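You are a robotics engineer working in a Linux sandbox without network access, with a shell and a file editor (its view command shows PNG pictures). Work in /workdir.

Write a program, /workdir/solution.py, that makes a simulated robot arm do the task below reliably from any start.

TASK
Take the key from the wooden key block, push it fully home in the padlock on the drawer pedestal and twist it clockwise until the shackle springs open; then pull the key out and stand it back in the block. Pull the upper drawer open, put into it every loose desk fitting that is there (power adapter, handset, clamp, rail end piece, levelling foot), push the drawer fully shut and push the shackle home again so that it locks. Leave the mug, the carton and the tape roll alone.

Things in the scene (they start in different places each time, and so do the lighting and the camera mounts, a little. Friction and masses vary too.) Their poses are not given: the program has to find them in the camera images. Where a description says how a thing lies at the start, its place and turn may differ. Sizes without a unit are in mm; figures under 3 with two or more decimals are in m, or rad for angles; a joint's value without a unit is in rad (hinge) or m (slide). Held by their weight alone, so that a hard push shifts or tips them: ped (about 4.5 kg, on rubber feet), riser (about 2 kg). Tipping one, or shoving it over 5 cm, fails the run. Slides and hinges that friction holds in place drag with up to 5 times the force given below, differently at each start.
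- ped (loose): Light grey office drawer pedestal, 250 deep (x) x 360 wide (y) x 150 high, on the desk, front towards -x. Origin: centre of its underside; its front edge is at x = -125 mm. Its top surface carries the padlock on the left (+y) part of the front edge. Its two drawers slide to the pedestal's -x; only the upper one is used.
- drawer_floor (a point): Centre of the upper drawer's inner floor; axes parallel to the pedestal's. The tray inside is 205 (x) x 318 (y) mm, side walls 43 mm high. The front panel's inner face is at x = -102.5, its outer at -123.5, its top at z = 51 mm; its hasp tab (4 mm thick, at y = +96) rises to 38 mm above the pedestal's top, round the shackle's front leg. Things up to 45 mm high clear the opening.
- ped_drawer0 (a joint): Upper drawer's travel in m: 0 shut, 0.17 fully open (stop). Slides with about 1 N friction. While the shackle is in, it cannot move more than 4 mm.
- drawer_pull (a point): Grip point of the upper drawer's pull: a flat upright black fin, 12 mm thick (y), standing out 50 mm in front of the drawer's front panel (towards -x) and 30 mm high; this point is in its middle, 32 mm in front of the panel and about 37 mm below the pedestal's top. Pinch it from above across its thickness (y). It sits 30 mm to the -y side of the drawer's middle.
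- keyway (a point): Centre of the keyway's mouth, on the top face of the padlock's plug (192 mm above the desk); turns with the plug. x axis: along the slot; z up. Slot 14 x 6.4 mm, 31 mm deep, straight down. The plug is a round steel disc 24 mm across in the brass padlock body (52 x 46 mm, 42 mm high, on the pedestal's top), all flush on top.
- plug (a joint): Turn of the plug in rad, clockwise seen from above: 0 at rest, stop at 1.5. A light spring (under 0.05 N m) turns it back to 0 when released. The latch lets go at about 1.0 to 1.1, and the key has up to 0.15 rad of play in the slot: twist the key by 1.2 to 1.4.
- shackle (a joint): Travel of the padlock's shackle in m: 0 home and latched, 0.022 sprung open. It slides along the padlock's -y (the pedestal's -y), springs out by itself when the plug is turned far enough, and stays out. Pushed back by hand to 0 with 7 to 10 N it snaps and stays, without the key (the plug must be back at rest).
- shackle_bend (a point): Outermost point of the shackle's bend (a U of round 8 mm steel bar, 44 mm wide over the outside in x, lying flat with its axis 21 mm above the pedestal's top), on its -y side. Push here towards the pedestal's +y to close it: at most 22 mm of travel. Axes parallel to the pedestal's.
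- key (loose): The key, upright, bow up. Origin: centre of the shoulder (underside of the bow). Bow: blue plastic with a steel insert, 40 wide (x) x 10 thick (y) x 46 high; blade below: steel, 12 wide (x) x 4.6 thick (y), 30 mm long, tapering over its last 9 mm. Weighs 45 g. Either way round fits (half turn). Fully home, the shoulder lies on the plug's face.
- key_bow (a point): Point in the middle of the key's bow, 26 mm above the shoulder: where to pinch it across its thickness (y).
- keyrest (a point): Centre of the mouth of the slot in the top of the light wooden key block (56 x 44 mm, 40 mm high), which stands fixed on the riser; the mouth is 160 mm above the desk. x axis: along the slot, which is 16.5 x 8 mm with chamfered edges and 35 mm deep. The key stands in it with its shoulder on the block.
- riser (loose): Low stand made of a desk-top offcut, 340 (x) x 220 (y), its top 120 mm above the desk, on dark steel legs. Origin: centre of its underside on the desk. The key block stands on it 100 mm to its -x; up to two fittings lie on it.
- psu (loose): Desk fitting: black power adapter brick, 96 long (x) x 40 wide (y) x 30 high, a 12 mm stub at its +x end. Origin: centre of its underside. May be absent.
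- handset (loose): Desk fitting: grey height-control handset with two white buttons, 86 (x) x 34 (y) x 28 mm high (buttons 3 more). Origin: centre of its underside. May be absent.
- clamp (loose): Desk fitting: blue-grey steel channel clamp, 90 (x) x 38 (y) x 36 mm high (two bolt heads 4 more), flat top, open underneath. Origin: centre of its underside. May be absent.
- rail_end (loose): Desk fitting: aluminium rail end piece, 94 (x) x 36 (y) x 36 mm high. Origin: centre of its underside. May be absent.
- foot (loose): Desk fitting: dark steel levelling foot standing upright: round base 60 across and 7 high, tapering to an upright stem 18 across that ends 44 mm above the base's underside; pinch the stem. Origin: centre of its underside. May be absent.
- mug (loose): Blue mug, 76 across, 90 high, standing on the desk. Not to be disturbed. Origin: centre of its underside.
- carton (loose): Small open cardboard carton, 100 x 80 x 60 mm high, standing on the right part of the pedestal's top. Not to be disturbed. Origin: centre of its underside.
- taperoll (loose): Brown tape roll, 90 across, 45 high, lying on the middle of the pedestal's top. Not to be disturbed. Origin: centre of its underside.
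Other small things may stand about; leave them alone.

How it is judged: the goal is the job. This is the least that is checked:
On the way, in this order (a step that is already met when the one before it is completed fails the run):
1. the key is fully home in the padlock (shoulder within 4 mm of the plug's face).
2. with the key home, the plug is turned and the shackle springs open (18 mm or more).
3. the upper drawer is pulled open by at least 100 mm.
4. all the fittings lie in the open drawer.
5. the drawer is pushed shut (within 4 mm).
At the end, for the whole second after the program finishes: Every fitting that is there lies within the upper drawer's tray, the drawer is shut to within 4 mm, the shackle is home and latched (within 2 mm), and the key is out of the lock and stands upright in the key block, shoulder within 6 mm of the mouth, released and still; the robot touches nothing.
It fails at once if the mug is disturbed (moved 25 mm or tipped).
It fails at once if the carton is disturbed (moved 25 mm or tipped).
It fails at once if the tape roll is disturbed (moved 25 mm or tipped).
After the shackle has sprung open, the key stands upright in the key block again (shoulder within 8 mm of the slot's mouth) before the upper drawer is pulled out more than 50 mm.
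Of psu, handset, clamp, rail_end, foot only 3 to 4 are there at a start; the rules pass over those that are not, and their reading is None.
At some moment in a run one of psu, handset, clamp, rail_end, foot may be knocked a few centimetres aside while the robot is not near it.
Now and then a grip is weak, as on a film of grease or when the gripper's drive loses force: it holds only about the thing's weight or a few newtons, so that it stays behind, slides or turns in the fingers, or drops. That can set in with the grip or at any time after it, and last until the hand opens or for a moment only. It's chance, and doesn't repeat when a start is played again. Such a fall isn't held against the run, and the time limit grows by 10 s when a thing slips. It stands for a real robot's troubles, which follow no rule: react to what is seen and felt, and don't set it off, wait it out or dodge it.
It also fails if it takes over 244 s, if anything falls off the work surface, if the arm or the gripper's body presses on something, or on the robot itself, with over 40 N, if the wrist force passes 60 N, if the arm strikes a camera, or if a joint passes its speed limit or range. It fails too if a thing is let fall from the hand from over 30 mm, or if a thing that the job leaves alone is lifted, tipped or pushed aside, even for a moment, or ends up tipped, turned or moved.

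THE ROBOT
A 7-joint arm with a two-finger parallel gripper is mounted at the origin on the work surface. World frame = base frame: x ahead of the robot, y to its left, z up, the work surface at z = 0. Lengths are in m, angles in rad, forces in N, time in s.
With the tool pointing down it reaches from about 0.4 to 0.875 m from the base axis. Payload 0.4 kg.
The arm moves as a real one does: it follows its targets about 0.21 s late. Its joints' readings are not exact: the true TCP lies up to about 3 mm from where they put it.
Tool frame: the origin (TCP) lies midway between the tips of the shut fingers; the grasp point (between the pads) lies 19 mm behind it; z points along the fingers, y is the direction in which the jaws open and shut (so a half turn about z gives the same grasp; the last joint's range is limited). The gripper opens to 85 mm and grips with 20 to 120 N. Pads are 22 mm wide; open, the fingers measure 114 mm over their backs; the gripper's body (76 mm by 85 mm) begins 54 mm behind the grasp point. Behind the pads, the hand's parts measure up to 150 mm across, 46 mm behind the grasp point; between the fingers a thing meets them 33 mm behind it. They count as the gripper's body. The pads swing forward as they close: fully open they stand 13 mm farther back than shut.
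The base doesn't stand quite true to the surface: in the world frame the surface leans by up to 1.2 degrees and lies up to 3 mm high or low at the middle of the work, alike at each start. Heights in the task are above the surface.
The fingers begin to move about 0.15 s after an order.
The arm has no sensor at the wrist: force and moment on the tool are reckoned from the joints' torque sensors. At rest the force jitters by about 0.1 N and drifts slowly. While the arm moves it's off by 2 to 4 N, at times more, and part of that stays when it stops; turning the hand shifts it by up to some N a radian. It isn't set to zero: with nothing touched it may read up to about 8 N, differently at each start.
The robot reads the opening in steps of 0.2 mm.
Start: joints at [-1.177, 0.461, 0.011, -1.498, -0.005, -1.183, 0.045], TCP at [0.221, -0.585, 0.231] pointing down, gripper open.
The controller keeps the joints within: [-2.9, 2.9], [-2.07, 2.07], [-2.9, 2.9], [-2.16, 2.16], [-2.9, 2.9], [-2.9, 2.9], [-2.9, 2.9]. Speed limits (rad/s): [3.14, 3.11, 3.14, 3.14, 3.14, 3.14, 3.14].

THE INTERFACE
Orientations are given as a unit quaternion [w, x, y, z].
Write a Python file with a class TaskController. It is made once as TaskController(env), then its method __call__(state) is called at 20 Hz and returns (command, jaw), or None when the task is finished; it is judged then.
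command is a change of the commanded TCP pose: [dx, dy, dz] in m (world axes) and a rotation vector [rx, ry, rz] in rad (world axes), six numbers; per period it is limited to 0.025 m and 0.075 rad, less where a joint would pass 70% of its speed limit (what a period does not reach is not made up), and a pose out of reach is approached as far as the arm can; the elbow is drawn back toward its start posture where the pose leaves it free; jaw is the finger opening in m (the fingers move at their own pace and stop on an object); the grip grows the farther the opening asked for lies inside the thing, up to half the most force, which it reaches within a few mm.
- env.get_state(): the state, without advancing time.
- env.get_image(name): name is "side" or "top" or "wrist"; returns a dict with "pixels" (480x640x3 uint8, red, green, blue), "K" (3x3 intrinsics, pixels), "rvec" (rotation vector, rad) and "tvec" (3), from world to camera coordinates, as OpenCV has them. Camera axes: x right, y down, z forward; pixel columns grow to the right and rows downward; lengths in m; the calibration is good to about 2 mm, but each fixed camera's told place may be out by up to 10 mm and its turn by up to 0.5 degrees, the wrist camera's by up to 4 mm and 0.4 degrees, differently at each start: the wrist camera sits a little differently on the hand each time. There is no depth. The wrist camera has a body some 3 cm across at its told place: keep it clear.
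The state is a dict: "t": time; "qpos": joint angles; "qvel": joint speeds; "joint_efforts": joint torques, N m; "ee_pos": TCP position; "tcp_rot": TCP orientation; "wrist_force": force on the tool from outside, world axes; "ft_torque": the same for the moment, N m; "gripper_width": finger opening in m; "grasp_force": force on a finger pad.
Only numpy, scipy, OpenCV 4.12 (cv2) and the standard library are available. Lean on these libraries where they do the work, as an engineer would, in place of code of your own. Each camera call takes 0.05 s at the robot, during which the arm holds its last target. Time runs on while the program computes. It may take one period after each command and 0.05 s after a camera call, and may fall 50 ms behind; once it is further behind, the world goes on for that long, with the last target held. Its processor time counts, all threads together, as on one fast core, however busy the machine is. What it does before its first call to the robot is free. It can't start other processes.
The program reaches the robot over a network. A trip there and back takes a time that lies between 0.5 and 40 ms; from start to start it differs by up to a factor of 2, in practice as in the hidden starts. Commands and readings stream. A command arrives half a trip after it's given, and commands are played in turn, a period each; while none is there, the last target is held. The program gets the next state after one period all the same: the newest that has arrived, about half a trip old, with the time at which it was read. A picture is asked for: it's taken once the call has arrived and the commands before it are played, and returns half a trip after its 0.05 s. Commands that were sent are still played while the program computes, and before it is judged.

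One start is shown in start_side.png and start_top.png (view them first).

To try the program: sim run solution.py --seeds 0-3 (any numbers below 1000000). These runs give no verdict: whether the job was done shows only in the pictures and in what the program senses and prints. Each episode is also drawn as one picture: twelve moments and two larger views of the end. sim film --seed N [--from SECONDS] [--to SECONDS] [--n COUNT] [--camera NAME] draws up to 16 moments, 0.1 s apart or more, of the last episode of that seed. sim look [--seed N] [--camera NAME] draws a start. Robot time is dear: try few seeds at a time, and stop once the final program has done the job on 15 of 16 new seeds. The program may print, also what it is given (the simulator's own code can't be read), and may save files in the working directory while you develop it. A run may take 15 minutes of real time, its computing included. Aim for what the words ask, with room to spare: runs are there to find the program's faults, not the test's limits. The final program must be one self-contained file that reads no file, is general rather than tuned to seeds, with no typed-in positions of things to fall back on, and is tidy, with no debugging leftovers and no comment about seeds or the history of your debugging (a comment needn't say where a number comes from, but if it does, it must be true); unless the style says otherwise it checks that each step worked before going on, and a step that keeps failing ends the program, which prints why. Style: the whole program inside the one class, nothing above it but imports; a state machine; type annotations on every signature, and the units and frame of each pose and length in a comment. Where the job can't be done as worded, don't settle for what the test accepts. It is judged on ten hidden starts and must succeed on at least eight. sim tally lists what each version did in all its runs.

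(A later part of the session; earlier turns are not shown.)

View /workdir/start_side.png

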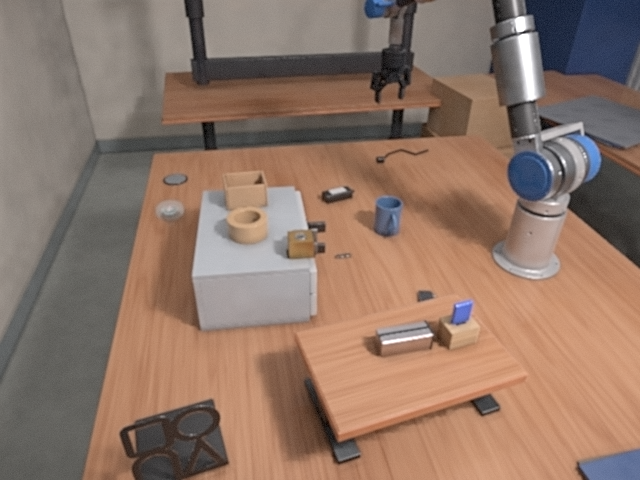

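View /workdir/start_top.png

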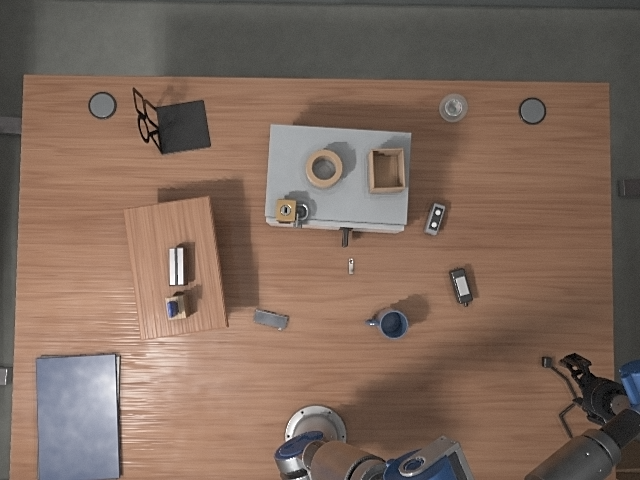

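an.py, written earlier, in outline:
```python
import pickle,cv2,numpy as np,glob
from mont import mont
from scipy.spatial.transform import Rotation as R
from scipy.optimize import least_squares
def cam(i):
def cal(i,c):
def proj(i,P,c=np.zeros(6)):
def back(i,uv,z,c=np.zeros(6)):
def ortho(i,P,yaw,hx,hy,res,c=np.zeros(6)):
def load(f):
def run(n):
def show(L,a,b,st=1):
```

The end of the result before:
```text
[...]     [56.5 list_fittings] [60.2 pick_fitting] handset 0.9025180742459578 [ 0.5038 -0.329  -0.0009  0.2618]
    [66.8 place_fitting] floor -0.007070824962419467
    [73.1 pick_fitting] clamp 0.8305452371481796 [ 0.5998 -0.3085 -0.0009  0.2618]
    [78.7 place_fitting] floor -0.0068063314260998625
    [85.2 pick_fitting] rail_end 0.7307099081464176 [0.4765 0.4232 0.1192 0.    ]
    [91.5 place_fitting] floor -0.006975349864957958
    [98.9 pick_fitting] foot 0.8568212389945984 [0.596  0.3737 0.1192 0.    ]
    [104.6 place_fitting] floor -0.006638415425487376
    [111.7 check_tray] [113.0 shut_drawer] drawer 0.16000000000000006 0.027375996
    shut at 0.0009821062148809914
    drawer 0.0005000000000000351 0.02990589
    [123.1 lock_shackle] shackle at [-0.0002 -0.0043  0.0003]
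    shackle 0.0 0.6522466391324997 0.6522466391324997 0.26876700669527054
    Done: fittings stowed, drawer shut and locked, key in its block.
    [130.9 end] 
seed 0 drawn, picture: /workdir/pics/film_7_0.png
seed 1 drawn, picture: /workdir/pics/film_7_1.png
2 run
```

```bash
cd /workdir; python3 -c "
from an import *
L,I,k=run(14561); pics(I,14,132,c=5,sc=.62)
L,I,k=run(34347)
F=np.linalg.norm(L[:,7:10]-np.median(L[:,7:10],0),axis=1); print([(round(float(t),1),int(f)) for t,f in zip(L[F>14,0],F[F>14])][::3])
show(L,20,22,2); print(); show(L,27,37.5,3); print(); show(L,65.5,67.6,2);print(); show(L,71,73,2);print(); show(L,106.5,108.5,2); print(); show(L,113.5,116.5,2)
"
```

View /workdir/m1.png

View /workdir/pics/film_7_0.png

```text
[(30.2, 14), (30.4, 21), (30.5, 22), (30.8, 21), (30.9, 21), (31.1, 21), (33.4, 14), (33.6, 27), (33.8, 26), (34.0, 26), (34.1, 25), (34.2, 24), (34.4, 24), (34.5, 26), (34.7, 27), (34.9, 26), (35.0, 26), (35.1, 25), (35.3, 27), (35.5, 27), (35.6, 28), (35.8, 28), (35.9, 30), (36.0, 30), (36.2, 30), (36.4, 30), (36.6, 28), (36.7, 24), (44.8, 21), (44.9, 19), (52.1, 14), (54.4, 14), (54.6, 15), (54.7, 15), (66.9, 22), (67.0, 22), (67.3, 15), (79.4, 18), (79.6, 18), (85.2, 14), (104.9, 15), (107.2, 14), (107.4, 18), (107.5, 22), (107.7, 24), (107.8, 25), (108.0, 26), (108.1, 27), (108.3, 36), (108.4, 36), (116.2, 15), (116.3, 18), (116.5, 20)]
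20.02 [368.3 372.  168.7] [-0.4 -0.5 -0.6] [-5.   0.7 -5.6] w35.0 j35 g0.0 yaw0.00
20.12 [368.3 372.  168.7] [-0.4 -0.5 -0.6] [-5.1  0.8 -5.6] w35.0 j0 g0.0 yaw0.00
20.23 [368.2 371.9 168.7] [-0.4 -0.4 -0.6] [-5.   0.8 -5.7] w35.0 j0 g0.0 yaw0.00
20.32 [368.2 371.9 168.7] [-0.4 -0.4 -0.6] [-4.8  0.8 -5.7] w32.5 j0 g0.0 yaw0.00
20.43 [368.2 371.9 168.7] [-0.3 -0.4 -0.6] [-4.9  0.5 -6. ] w18.0 j0 g0.0 yaw0.00
20.52 [368.3 371.9 168.8] [-0.4 -0.4 -0.7] [-4.9  0.9 -2. ] w9.3 j0 g60.5 yaw0.00
20.62 [368.3 371.9 168.8] [-0.4 -0.4 -0.7] [-4.4  1.4 -3.2] w9.3 j0 g60.4 yaw0.00
20.73 [368.3 371.9 168.8] [-0.4 -0.4  1.6] [-4.6  1.1 -3.2] w9.3 j0 g60.4 yaw0.00
20.91 [368.3 371.9 168.8] [-0.4 -0.4  6.3] [-4.4  1.  -4. ] w9.3 j0 g60.4 yaw0.00
21.01 [368.  371.7 168.8] [-0.2 -0.2 11. ] [-4.4  1.2 -4.9] w9.3 j0 g60.2 yaw0.00
21.11 [366.9 370.6 169.4] [ 0.9  0.9 15.1] [-4.9  0.4 -6.2] w9.3 j0 g60.0 yaw0.00
21.21 [366.8 370.6 172.1] [ 1.   0.9 17.1] [-5.   0.8 -6.1] w9.3 j0 g60.0 yaw0.00
21.31 [367.2 371.1 177.8] [ 0.6  0.4 16.1] [-5.6  1.2 -6.3] w9.3 j0 g60.0 yaw0.00
21.41 [367.6 371.6 184.2] [ 0.3 -0.1 14.5] [-4.9  1.3 -5.3] w9.3 j0 g60.0 yaw0.00
21.51 [367.7 371.8 189.9] [ 0.2 -0.3 13.4] [-5.   1.8 -6.4] w9.3 j0 g60.0 yaw0.00
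21.61 [367.6 372.  195.1] [ 0.2 -0.5 13. ] [-4.8  1.1 -7. ] w9.3 j0 g60.0 yaw0.00
21.71 [367.7 371.9 200. ] [ 0.1 -0.4  8.1] [-4.8  1.3 -7.2] w9.3 j0 g60.0 yaw0.00
21.81 [367.9 371.9 204.5] [-0.1 -0.4  3.6] [-4.3  1.6 -6.6] w9.3 j0 g60.0 yaw0.00
21.91 [368.1 371.9 207. ] [-0.2 -0.4  2.5] [-4.5  1.2 -6.2] w9.3 j0 g60.0 yaw0.00

27.19 [617.7  99.5 234.2] [-0.1 -0.  -1.2] [-5.2  0.2 -5.5] w9.3 j0 g59.8 yaw-0.09
27.34 [617.7  99.4 234. ] [-0.2 -0.  -2.7] [-5.   0.3 -5.5] w9.3 j0 g59.8 yaw-0.09
27.49 [617.7  99.5 233. ] [-0.2 -0.  -3.5] [-4.8  0.5 -5.3] w9.3 j0 g59.8 yaw-0.09
27.64 [617.8  99.5 231.8] [-0.2 -0.1 -4.2] [-5.2  0.5 -5.5] w9.3 j0 g59.8 yaw-0.09
27.79 [617.8  99.5 230.6] [-0.3 -0.  -4.8] [-5.3  0.4 -5.4] w9.3 j0 g59.8 yaw-0.09
27.94 [617.9  99.5 229.5] [-0.3 -0.1 -5.4] [-5.5  0.5 -5.4] w9.3 j0 g59.8 yaw-0.09
28.09 [617.9  99.5 228.2] [-0.4 -0.1 -6. ] [-5.4  0.6 -5.2] w9.3 j0 g59.8 yaw-0.09
28.24 [617.8  99.5 225.2] [-0.3 -0.1 -4.8] [-5.8  0.6 -5.6] w9.3 j0 g59.9 yaw-0.09
28.39 [617.2  99.5 222.2] [ 0.3 -0.1 -3.6] [-6.7  0.9 -4.4] w9.3 j0 g59.9 yaw-0.09
28.54 [616.9  99.6 219.9] [ 0.6 -0.1 -3. ] [-7.   0.7 -5.1] w9.3 j0 g59.9 yaw-0.09
28.69 [616.9  99.6 218. ] [ 0.6 -0.1 -2.9] [-7.8  1.3 -4.9] w9.3 j0 g59.9 yaw-0.09
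28.84 [617.   99.6 216.2] [ 0.5 -0.1 -3. ] [-8.7  2.  -4.9] w9.3 j0 g59.9 yaw-0.09
28.99 [617.   99.6 214.4] [ 0.5 -0.1 -3. ] [-9.5  1.4 -4.5] w9.3 j0 g59.9 yaw-0.09
29.14 [617.   99.6 212.6] [ 0.5 -0.1 -3. ] [-9.8  1.2 -4.4] w9.3 j0 g59.9 yaw-0.09
29.29 [617.   99.6 210.8] [ 0.5 -0.1 -3. ] [-9.8  1.1 -4.8] w9.3 j0 g59.9 yaw-0.09
29.44 [617.   99.6 209. ] [ 0.6 -0.1 -3. ] [-10.    1.2  -4.9] w9.3 j0 g59.9 yaw-0.09
29.59 [616.9  99.6 207.2] [ 0.6 -0.1 -3. ] [-10.4   1.4  -4.8] w9.3 j0 g59.9 yaw-0.09
29.74 [616.9  99.6 205.4] [ 0.6 -0.1 -2.9] [-9.7  1.6 -5. ] w9.3 j0 g59.9 yaw-0.09
29.89 [616.9  99.6 203.6] [ 0.6 -0.1 -2.9] [-10.2   1.9  -4.9] w9.3 j0 g59.9 yaw-0.09
30.04 [616.9  99.6 201.8] [ 0.6 -0.1 -2.9] [-10.2   1.5  -4.7] w9.3 j0 g59.9 yaw-0.09
30.19 [616.9  99.6 200.9] [ 0.6 -0.2 -3.9] [-13.    1.8   2.5] w9.3 j0 g60.8 yaw-0.09
30.34 [617.   99.6 200.8] [ 0.5 -0.2  0. ] [-16.2   2.   10.5] w9.3 j0 g62.0 yaw-0.09
30.49 [617.   99.6 200.8] [ 0.5 -0.2  0.1] [-17.5   2.1  13.2] w9.3 j0 g62.4 yaw-0.09
30.73 [617.   99.6 200.7] [ 0.5 -0.2  0.1] [-15.5   2.1  12.9] w9.3 j0 g62.5 yaw-0.09
30.88 [617.   99.7 200.7] [ 0.5 -0.2  0.1] [-15.3   2.6  13.1] w9.3 j0 g62.6 yaw-0.10
31.02 [617.   99.7 200.8] [ 0.5 -0.3  0.1] [-14.6   3.7  12.8] w9.3 j0 g62.6 yaw-0.12
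31.18 [617.   99.8 200.8] [ 0.6 -0.3  0. ] [-11.9   4.3   8.4] w9.3 j0 g62.0 yaw-0.15
31.32 [616.8  99.8 200.8] [ 0.7 -0.4 -0. ] [-9.2  4.7  4.1] w9.3 j0 g61.3 yaw-0.21
31.48 [616.9 100.  200.8] [ 0.6 -0.5 -0. ] [-9.7  5.2  4.9] w9.3 j0 g61.3 yaw-0.29
31.62 [617.  100.2 200.8] [ 0.5 -0.7  0. ] [-10.7   5.7   5.9] w9.3 j0 g61.3 yaw-0.38
31.77 [617.1 100.3 200.8] [ 0.4 -0.8  0. ] [-9.9  6.3  5.8] w9.3 j0 g61.5 yaw-0.48
31.93 [617.2 100.3 200.8] [ 0.3 -0.9  0. ] [-8.3  6.8  5.3] w9.3 j0 g61.5 yaw-0.59
32.08 [617.4 100.4 200.8] [ 0.2 -0.9  0. ] [-7.3  7.2  5.7] w9.3 j0 g61.5 yaw-0.70
32.23 [617.5 100.4 200.8] [ 0. -1.  0.] [-7.1  7.6  5.6] w9.3 j0 g61.5 yaw-0.81
32.38 [617.6 100.4 200.8] [-0.1 -1.   0. ] [-6.1  8.1  5.7] w9.3 j0 g61.4 yaw-0.92
32.52 [617.7 100.5 200.8] [-0.2 -1.   0. ] [-5.2  7.7  4.5] w9.3 j0 g61.4 yaw-1.03
32.67 [617.6 100.4 200.8] [-0.  -0.9  0.1] [-5.   6.6  5.6] w9.3 j0 g61.5 yaw-1.13
32.83 [617.6 100.4 200.8] [-0.  -0.9  0.1] [-5.   7.1  6.2] w9.3 j0 g61.5 yaw-1.22
32.98 [617.6 100.4 200.8] [-0.1 -0.9  0.1] [-4.8  7.2  6.4] w9.3 j0 g61.5 yaw-1.30
33.12 [617.7 100.4 200.8] [-0.2 -0.9  0.1] [-4.1  7.6  6.3] w9.3 j0 g61.4 yaw-1.36
33.27 [617.7 100.4 200.8] [-0.2 -0.9  0.1] [-2.6  7.4  5.6] w9.3 j0 g61.4 yaw-1.40
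33.42 [617.8 100.4 200.7] [-0.3 -1.   0.1] [-3.6  5.3  8.2] w9.3 j0 g61.6 yaw-1.41
33.58 [617.9 100.4 200.6] [-0.3 -0.9  0.3] [-6.5  6.8 21.1] w9.3 j0 g63.7 yaw-1.42
33.80 [618.1 100.4 200.6] [-0.6 -1.   0.2] [-9.7  5.9 20.3] w9.3 j0 g63.5 yaw-1.42
33.95 [618.2 100.5 200.6] [-0.7 -1.   0.2] [-10.8   5.7  20. ] w9.3 j0 g63.4 yaw-1.42
34.10 [618.2 100.5 200.6] [-0.7 -1.   0.2] [-9.6  5.8 19. ] w9.3 j0 g63.3 yaw-1.41
34.25 [618.2 100.5 200.6] [-0.6 -1.   0.2] [-9.1  5.7 18.6] w9.3 j0 g63.3 yaw-1.36
34.40 [618.1 100.5 200.6] [-0.6 -1.1  0.2] [-8.8  5.6 18.1] w9.3 j0 g63.3 yaw-1.30
34.55 [618.  100.5 200.6] [-0.5 -1.1  0.2] [-10.3   5.4  19.5] w9.3 j0 g63.4 yaw-1.21
34.70 [617.9 100.5 200.6] [-0.4 -1.1  0.2] [-11.2   6.5  20.1] w9.3 j0 g63.5 yaw-1.11
34.85 [617.8 100.5 200.6] [-0.3 -1.   0.2] [-12.1   5.7  19.5] w9.3 j0 g63.5 yaw-0.99
35.00 [617.7 100.4 200.6] [-0.1 -1.   0.2] [-13.1   6.2  18.8] w9.3 j0 g63.6 yaw-0.87
35.15 [617.6 100.3 200.7] [-0.  -0.9  0.2] [-14.3   5.4  18.2] w9.3 j0 g63.7 yaw-0.74
35.30 [617.4 100.2 200.7] [ 0.1 -0.7  0.1] [-16.6   4.7  19.2] w9.3 j0 g63.7 yaw-0.61
35.45 [617.4 100.1 200.7] [ 0.2 -0.6  0.1] [-17.3   3.8  19. ] w9.3 j0 g63.8 yaw-0.49
35.60 [617.3  99.9 200.7] [ 0.2 -0.5  0.1] [-18.4   2.5  19.6] w9.3 j0 g63.8 yaw-0.38
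35.75 [617.3  99.7 200.7] [ 0.3 -0.3  0.1] [-19.    2.   19.7] w9.3 j0 g63.8 yaw-0.28
35.90 [617.2  99.4 200.7] [0.3 0.  0.1] [-20.2   1.3  20.5] w9.3 j0 g63.8 yaw-0.20
36.05 [617.2  99.1 200.7] [0.3 0.4 0.1] [-19.8   0.3  21.2] w9.3 j0 g63.8 yaw-0.14
36.20 [617.2  98.9 200.7] [0.3 0.6 0.1] [-19.5  -0.5  21.3] w9.3 j0 g63.8 yaw-0.11
36.35 [617.2  98.8 200.7] [0.3 0.6 0.1] [-19.9   0.6  20.9] w9.3 j0 g63.8 yaw-0.10
36.58 [617.1  98.7 200.7] [0.4 0.8 3.9] [-18.3   2.5  19.4] w9.3 j0 g63.6 yaw-0.09
36.73 [617.   98.6 200.8] [0.5 0.8 9.6] [-15.7   2.4  16.5] w9.3 j0 g63.1 yaw-0.09
36.88 [616.7  98.6 201. ] [ 0.8  0.9 15. ] [-9.3  2.  -1.3] w9.3 j0 g60.3 yaw-0.09
37.02 [616.6  98.5 204.1] [0.9 0.9 3.3] [-6.8  2.3 -5.8] w9.3 j0 g59.7 yaw-0.09
37.17 [616.8  98.6 205. ] [ 0.7  0.9 25.7] [-8.7  1.2 -6.3] w9.3 j0 g59.6 yaw-0.09
37.33 [616.7  98.6 212.3] [ 0.8  0.8 41.6] [-7.1  0.3 -7.1] w9.3 j0 g59.6 yaw-0.09
37.48 [619.2  99.1 235.8] [-2.5  1.2 24.2] [-3.4  0.3 -5.1] w9.3 j0 g59.7 yaw-0.09

65.53 [ 491.4 -328.7   39. ] [ -1.1   0.7 -16.8] [-5.5 -0.5 -4.9] w58.0 j58 g0.0 yaw0.13
65.62 [ 490.7 -328.3   32.5] [ -0.5   0.3 -15.2] [-5.2 -0.3 -4.7] w58.0 j58 g0.0 yaw0.13
65.72 [ 490.4 -328.2   26.6] [ -0.1   0.2 -14.3] [-5.4 -0.5 -4.4] w58.0 j58 g0.0 yaw0.13
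65.83 [ 490.2 -328.1   21.2] [  0.    0.1 -14. ] [-5.7 -1.4 -4.4] w58.0 j58 g0.0 yaw0.13
65.92 [ 490.2 -328.1   16.1] [ 0.   0.1 -8.9] [-5.1 -1.4 -4.7] w58.0 j58 g0.0 yaw0.13
66.03 [ 490.1 -328.    11.3] [ 0.2  0.  -4.1] [-4.9 -1.2 -5.5] w58.0 j58 g0.0 yaw0.13
66.12 [ 489.9 -327.9    8.5] [ 0.4 -0.1 -1.3] [-4.6 -1.3 -5.6] w58.0 j58 g0.0 yaw0.13
66.22 [ 490.  -328.     7.7] [ 0.2  0.  -0.5] [-4.6 -1.2 -5.3] w58.0 j58 g0.0 yaw0.13
66.33 [ 490.2 -328.1    7.5] [ 0.1  0.1 -0.2] [-4.6 -1.2 -5. ] w58.0 j58 g0.0 yaw0.13
66.42 [ 490.1 -328.     7.2] [0.1 0.  0.1] [-4.5 -1.3 -5.1] w58.0 j58 g0.0 yaw0.13
66.53 [ 490.  -328.     6.9] [ 0.2 -0.   0.3] [-4.5 -1.3 -5.2] w58.0 j0 g0.0 yaw0.13
66.62 [ 489.9 -327.9    6.6] [ 0.3 -0.1  0.6] [-4.6 -1.3 -5.3] w58.0 j0 g0.0 yaw0.13
66.72 [ 489.8 -327.9    6.4] [ 0.4 -0.1  0.8] [-4.3 -1.3 -5.3] w48.4 j0 g0.0 yaw0.13
66.83 [ 490.1 -328.1    6.5] [0.2 0.1 0.7] [-4.   1.1  9.8] w38.9 j0 g64.1 yaw0.13
66.92 [ 490.1 -328.1    6.5] [0.2 0.1 0.7] [-6.4  3.1 18.7] w38.9 j0 g65.2 yaw0.13
67.03 [ 490.1 -328.1    6.5] [0.2 0.1 2.4] [-7.3  3.5 16.8] w38.9 j0 g65.0 yaw0.13
67.21 [ 490.1 -328.1    6.5] [ 0.2  0.1 14.8] [-7.9  3.9 16.3] w38.9 j0 g64.9 yaw0.13
67.31 [ 490.1 -328.1    6.6] [ 0.1  0.1 36.2] [-4.2 -1.7 -6.7] w38.9 j0 g62.0 yaw0.13
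67.41 [ 487.7 -326.2   10.2] [ 2.6 -1.8 60. ] [ -4.9  -0.7 -10.7] w38.9 j0 g61.6 yaw0.13
67.51 [ 486.3 -325.1   24.6] [ 4.  -2.9 75.6] [ -4.9  -0.6 -11.2] w38.9 j0 g61.6 yaw0.13

71.04 [ 504.9 -119.7  108.5] [-0.4 -1.3 -3.2] [-4.4  0.6 -8.1] w38.9 j0 g61.7 yaw-0.09
71.14 [ 504.9 -119.7  107.3] [-0.4 -1.3 -3.2] [-4.6  0.8 -8.2] w38.9 j0 g61.7 yaw-0.09
71.24 [ 504.9 -119.6  106.1] [-0.4 -1.3 -3.2] [-4.5  0.8 -8.3] w38.9 j0 g61.7 yaw-0.09
71.34 [ 504.8 -119.9  104.9] [-0.3 -1.  -3.2] [-4.5  0.6 -7.9] w38.9 j0 g61.7 yaw-0.09
71.44 [ 504.6 -120.5  103.8] [-0.1 -0.5 -3.3] [-4.3  0.4 -8. ] w38.9 j0 g61.7 yaw-0.09
71.54 [ 504.5 -120.8  102.6] [-0.  -0.2 -3.3] [-4.5  0.7 -8. ] w38.9 j0 g61.7 yaw-0.09
71.64 [ 504.5 -120.9  101.5] [ 0.  -0.1 -3.3] [-4.5  0.7 -8.3] w38.9 j0 g61.7 yaw-0.09
71.74 [ 504.4 -121.   100.3] [ 0.   0.  -3.3] [-4.3  0.5 -8.5] w38.9 j0 g61.7 yaw-0.09
71.84 [ 504.4 -121.1   99.1] [ 0.1  0.1 -3.3] [-4.2  0.5 -8.5] w38.9 j0 g61.7 yaw-0.09
71.94 [ 504.4 -121.2   97.9] [ 0.1  0.2 -3.3] [-4.2  0.4 -8.3] w38.9 j0 g61.7 yaw-0.09
72.04 [ 504.4 -121.2   96.7] [ 0.1  0.2 -3.3] [-4.3  0.2 -8.3] w38.9 j0 g61.7 yaw-0.09
72.14 [ 504.4 -121.2   95.5] [ 0.1  0.3 -3.3] [-3.9  0.2 -8.3] w38.9 j0 g61.7 yaw-0.09
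72.24 [ 504.4 -121.3   94.3] [ 0.1  0.3 -3.3] [-4.   0.4 -8.4] w38.9 j0 g61.7 yaw-0.09
72.34 [ 504.4 -121.3   93.2] [ 0.1  0.3 -3.3] [-3.9  0.5 -8.7] w38.9 j0 g61.7 yaw-0.09
72.44 [ 504.4 -121.3   92. ] [ 0.1  0.4 -2.7] [-3.9  0.7 -8.7] w38.9 j0 g61.7 yaw-0.09
72.54 [ 504.3 -121.4   91.4] [0.2 0.4 0.1] [-6.   2.   4.1] w38.9 j54 g63.2 yaw-0.09
72.64 [ 504.3 -121.4   91.3] [0.2 0.4 0.1] [-6.7  2.4  4.6] w38.9 j54 g63.3 yaw-0.09
72.74 [ 504.4 -121.5   91.2] [0.1 0.5 0.3] [-3.9  0.5 -6.1] w41.4 j54 g0.0 yaw-0.09
72.84 [ 504.5 -121.7   91.2] [-0.   0.7  0.2] [-4.3  0.5 -5.1] w53.6 j54 g0.0 yaw-0.09
72.94 [ 504.5 -121.9   91.3] [-0.   0.9  6.9] [-3.7  0.6 -5. ] w54.0 j54 g0.0 yaw-0.09

106.53 [493.5 -45.1 100.3] [22.4 -1.6 -0.1] [-9.5  1.7  5.5] w11.0 j0 g61.0 yaw-0.09
106.62 [500.3 -45.8 100.3] [22.4 -1.6 -0.1] [-9.8  1.6  5.8] w11.0 j0 g61.0 yaw-0.09
106.72 [507.2 -46.4 100.3] [22.4 -1.6 -0.1] [-9.6  1.   5.7] w11.0 j0 g61.0 yaw-0.09
106.83 [514.  -47.1 100.3] [22.4 -1.6 -0.1] [-9.7  1.7  4.9] w11.0 j0 g61.0 yaw-0.09
106.92 [520.8 -47.7 100.3] [15.6 -0.9 -0.1] [-9.3  1.3  4.9] w11.0 j0 g61.0 yaw-0.09
107.03 [527.4 -48.4 100.3] [ 9.  -0.3 -0.1] [-8.7  1.   5.8] w11.0 j0 g61.1 yaw-0.09
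107.12 [531.2 -48.7 100.3] [ 5.6  0.  -0.1] [-8.1  0.9  6. ] w11.0 j0 g61.1 yaw-0.09
107.22 [532.6 -48.9 100.3] [ 5.2  0.1 -0. ] [-8.7  1.2  8.9] w11.0 j0 g61.6 yaw-0.09
107.33 [534.  -49.  100.2] [4.8 0.1 0. ] [-8.5  1.4 11.5] w11.0 j0 g62.0 yaw-0.09
107.42 [535.3 -49.1 100.2] [4.5 0.2 0. ] [-8.7  1.6 14.2] w11.0 j0 g62.4 yaw-0.09
107.53 [536.7 -49.2 100.2] [4.2 0.2 0.1] [-8.6  1.9 16.2] w11.0 j0 g62.6 yaw-0.09
107.62 [537.9 -49.4 100.1] [3.9 0.2 0.1] [-8.6  2.  18. ] w11.0 j0 g62.8 yaw-0.09
107.72 [539.1 -49.5 100.1] [3.7 0.2 0.1] [-8.9  2.3 19.1] w11.0 j0 g63.0 yaw-0.09
107.83 [540.3 -49.6 100.1] [3.5 0.2 0.1] [-8.9  2.1 19.8] w11.0 j0 g63.1 yaw-0.09
107.92 [541.4 -49.7 100.1] [3.4 0.3 0.1] [-9.   2.2 20.8] w11.0 j0 g63.2 yaw-0.09
108.03 [542.5 -49.8 100.1] [3.3 0.3 0.1] [-8.8  1.9 21.2] w11.0 j0 g63.3 yaw-0.09
108.12 [543.6 -49.9 100.1] [3.3 0.3 0.1] [-8.8  1.6 21.2] w11.0 j0 g63.3 yaw-0.09
108.22 [543.6 -49.9 100. ] [4.2 0.2 0.2] [-13.3   2.7  27.2] w11.0 j0 g63.9 yaw-0.09
108.33 [543.6 -49.9 100. ] [0.1 0.6 0.2] [-17.    3.9  32.1] w11.0 j40 g64.7 yaw-0.09
108.42 [543.6 -49.9 100. ] [0.  0.6 0.2] [-19.5   3.6  28.1] w11.0 j40 g64.5 yaw-0.09

113.50 [608.2   0.8 159.1] [0.2 1.5 0.1] [-4.3  1.2 -5.5] w0.0 j0 g0.0 yaw-0.09
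113.60 [608.2   0.9 159. ] [0.4 2.8 0.2] [-4.3  1.3 -5.6] w0.0 j0 g0.0 yaw-0.09
113.70 [608.2   1.3 159. ] [0.4 3.7 0.3] [-4.5  1.3 -5.6] w0.0 j0 g0.0 yaw-0.09
113.80 [608.3   1.9 158.9] [0.5 4.6 0.3] [-4.6  1.2 -5.6] w0.0 j0 g0.0 yaw-0.09
113.90 [608.4   2.4 158.9] [0.5 5.5 0.4] [-4.1  1.  -5.7] w0.0 j0 g0.0 yaw-0.10
114.00 [608.5   2.9 158.8] [0.6 6.4 0.4] [-4.4  0.7 -5.8] w0.0 j0 g0.0 yaw-0.10
114.10 [608.6   4.4 158.8] [0.6 6.2 0.4] [-4.4  0.9 -5.3] w0.0 j0 g0.0 yaw-0.10
114.20 [608.6   6.7 158.8] [0.7 5.3 0.5] [-4.2  0.4 -5.5] w0.0 j0 g0.0 yaw-0.10
114.30 [608.7   8.1 158.8] [0.8 5.4 0.4] [-4.4 -2.3 -5.2] w-0.0 j0 g1.6 yaw-0.09
114.40 [608.7   8.9 158.8] [0.9 5.9 0.4] [-3.8 -2.5 -5.8] w-0.0 j0 g1.7 yaw-0.10
114.50 [608.8  10.3 158.8] [0.9 5.9 0.4] [-3.2 -3.1 -5.6] w-0.0 j0 g1.8 yaw-0.10
114.60 [608.9  12.3 158.8] [0.9 5.3 0.4] [-2.3 -3.  -5.2] w-0.0 j0 g1.9 yaw-0.09
114.70 [609.   14.  158.8] [1.  5.  0.5] [-1.4 -3.4 -5. ] w-0.0 j0 g2.1 yaw-0.09
114.80 [609.2  15.7 158.9] [0.9 4.7 0.4] [-1.6 -3.9 -6.6] w-0.0 j0 g2.2 yaw-0.09
114.90 [609.4  17.1 158.9] [0.9 4.7 0.3] [-1.5 -3.9 -7.1] w-0.0 j0 g2.3 yaw-0.09
115.00 [609.5  18.4 159. ] [0.9 4.8 0.3] [-1.5 -4.1 -7.8] w-0.0 j0 g2.3 yaw-0.09
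115.10 [609.6  19.6 159. ] [0.9 5.  0.2] [-1.6 -3.8 -8.4] w-0.0 j0 g2.4 yaw-0.09
115.20 [609.6  20.9 159.1] [1.  5.1 0.2] [-1.7 -3.8 -8.8] w-0.0 j0 g2.5 yaw-0.09
115.30 [609.7  21.6 159.1] [1.1 5.7 0.1] [-1.4 -5.5 -9.8] w-0.0 j0 g3.3 yaw-0.09
115.40 [609.7  22.  159.2] [1.2 6.7 0. ] [ -1.   -7.3 -10.4] w-0.0 j0 g4.1 yaw-0.10
115.50 [609.7  22.5 159.3] [ 1.3  7.6 -0. ] [ -1.   -8.1 -10.8] w-0.0 j0 g4.6 yaw-0.10
115.60 [609.8  23.2 159.2] [1.3 8.3 0. ] [-1.1 -8.5 -9.6] w-0.0 j0 g4.8 yaw-0.10
115.70 [609.9  24.  159.2] [1.4 8.9 0. ] [ -1.   -9.3 -10. ] w-0.0 j0 g4.9 yaw-0.10
115.80 [610.   25.  159.2] [1.5 9.4 0. ] [ -1.   -8.6 -10. ] w-0.0 j0 g4.2 yaw-0.10
115.90 [610.3  28.2 159.2] [1.2 7.5 0.1] [-1.  -5.4 -9.6] w-0.0 j0 g3.1 yaw-0.10
116.00 [610.5  30.4 159.2] [1.1 6.7 0.1] [-1.2 -8.8 -9.7] w-0.0 j0 g4.7 yaw-0.09
116.10 [610.5  30.5 159.2] [1.3 8.  0. ] [ -1.3 -10.9  -9.9] w-0.0 j0 g5.8 yaw-0.10
116.20 [610.5  30.6 159.2] [ 1.4  9.3 -0. ] [ -1.5 -13.4  -9.5] w-0.0 j0 g6.9 yaw-0.10
116.30 [610.5  30.7 159.3] [ 1.5 10.6 -0. ] [ -1.7 -16.   -9.6] w-0.0 j0 g8.2 yaw-0.10
116.40 [610.5  30.8 159.3] [ 0.4 -1.8 -0.1] [ -2.  -18.5  -9.1] w-0.0 j0 g9.4 yaw-0.10
116.50 [610.6  30.9 159.3] [ -0.6 -11.9  -0.1] [ -2.1 -19.   -9. ] w-0.0 j0 g9.6 yaw-0.10
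```

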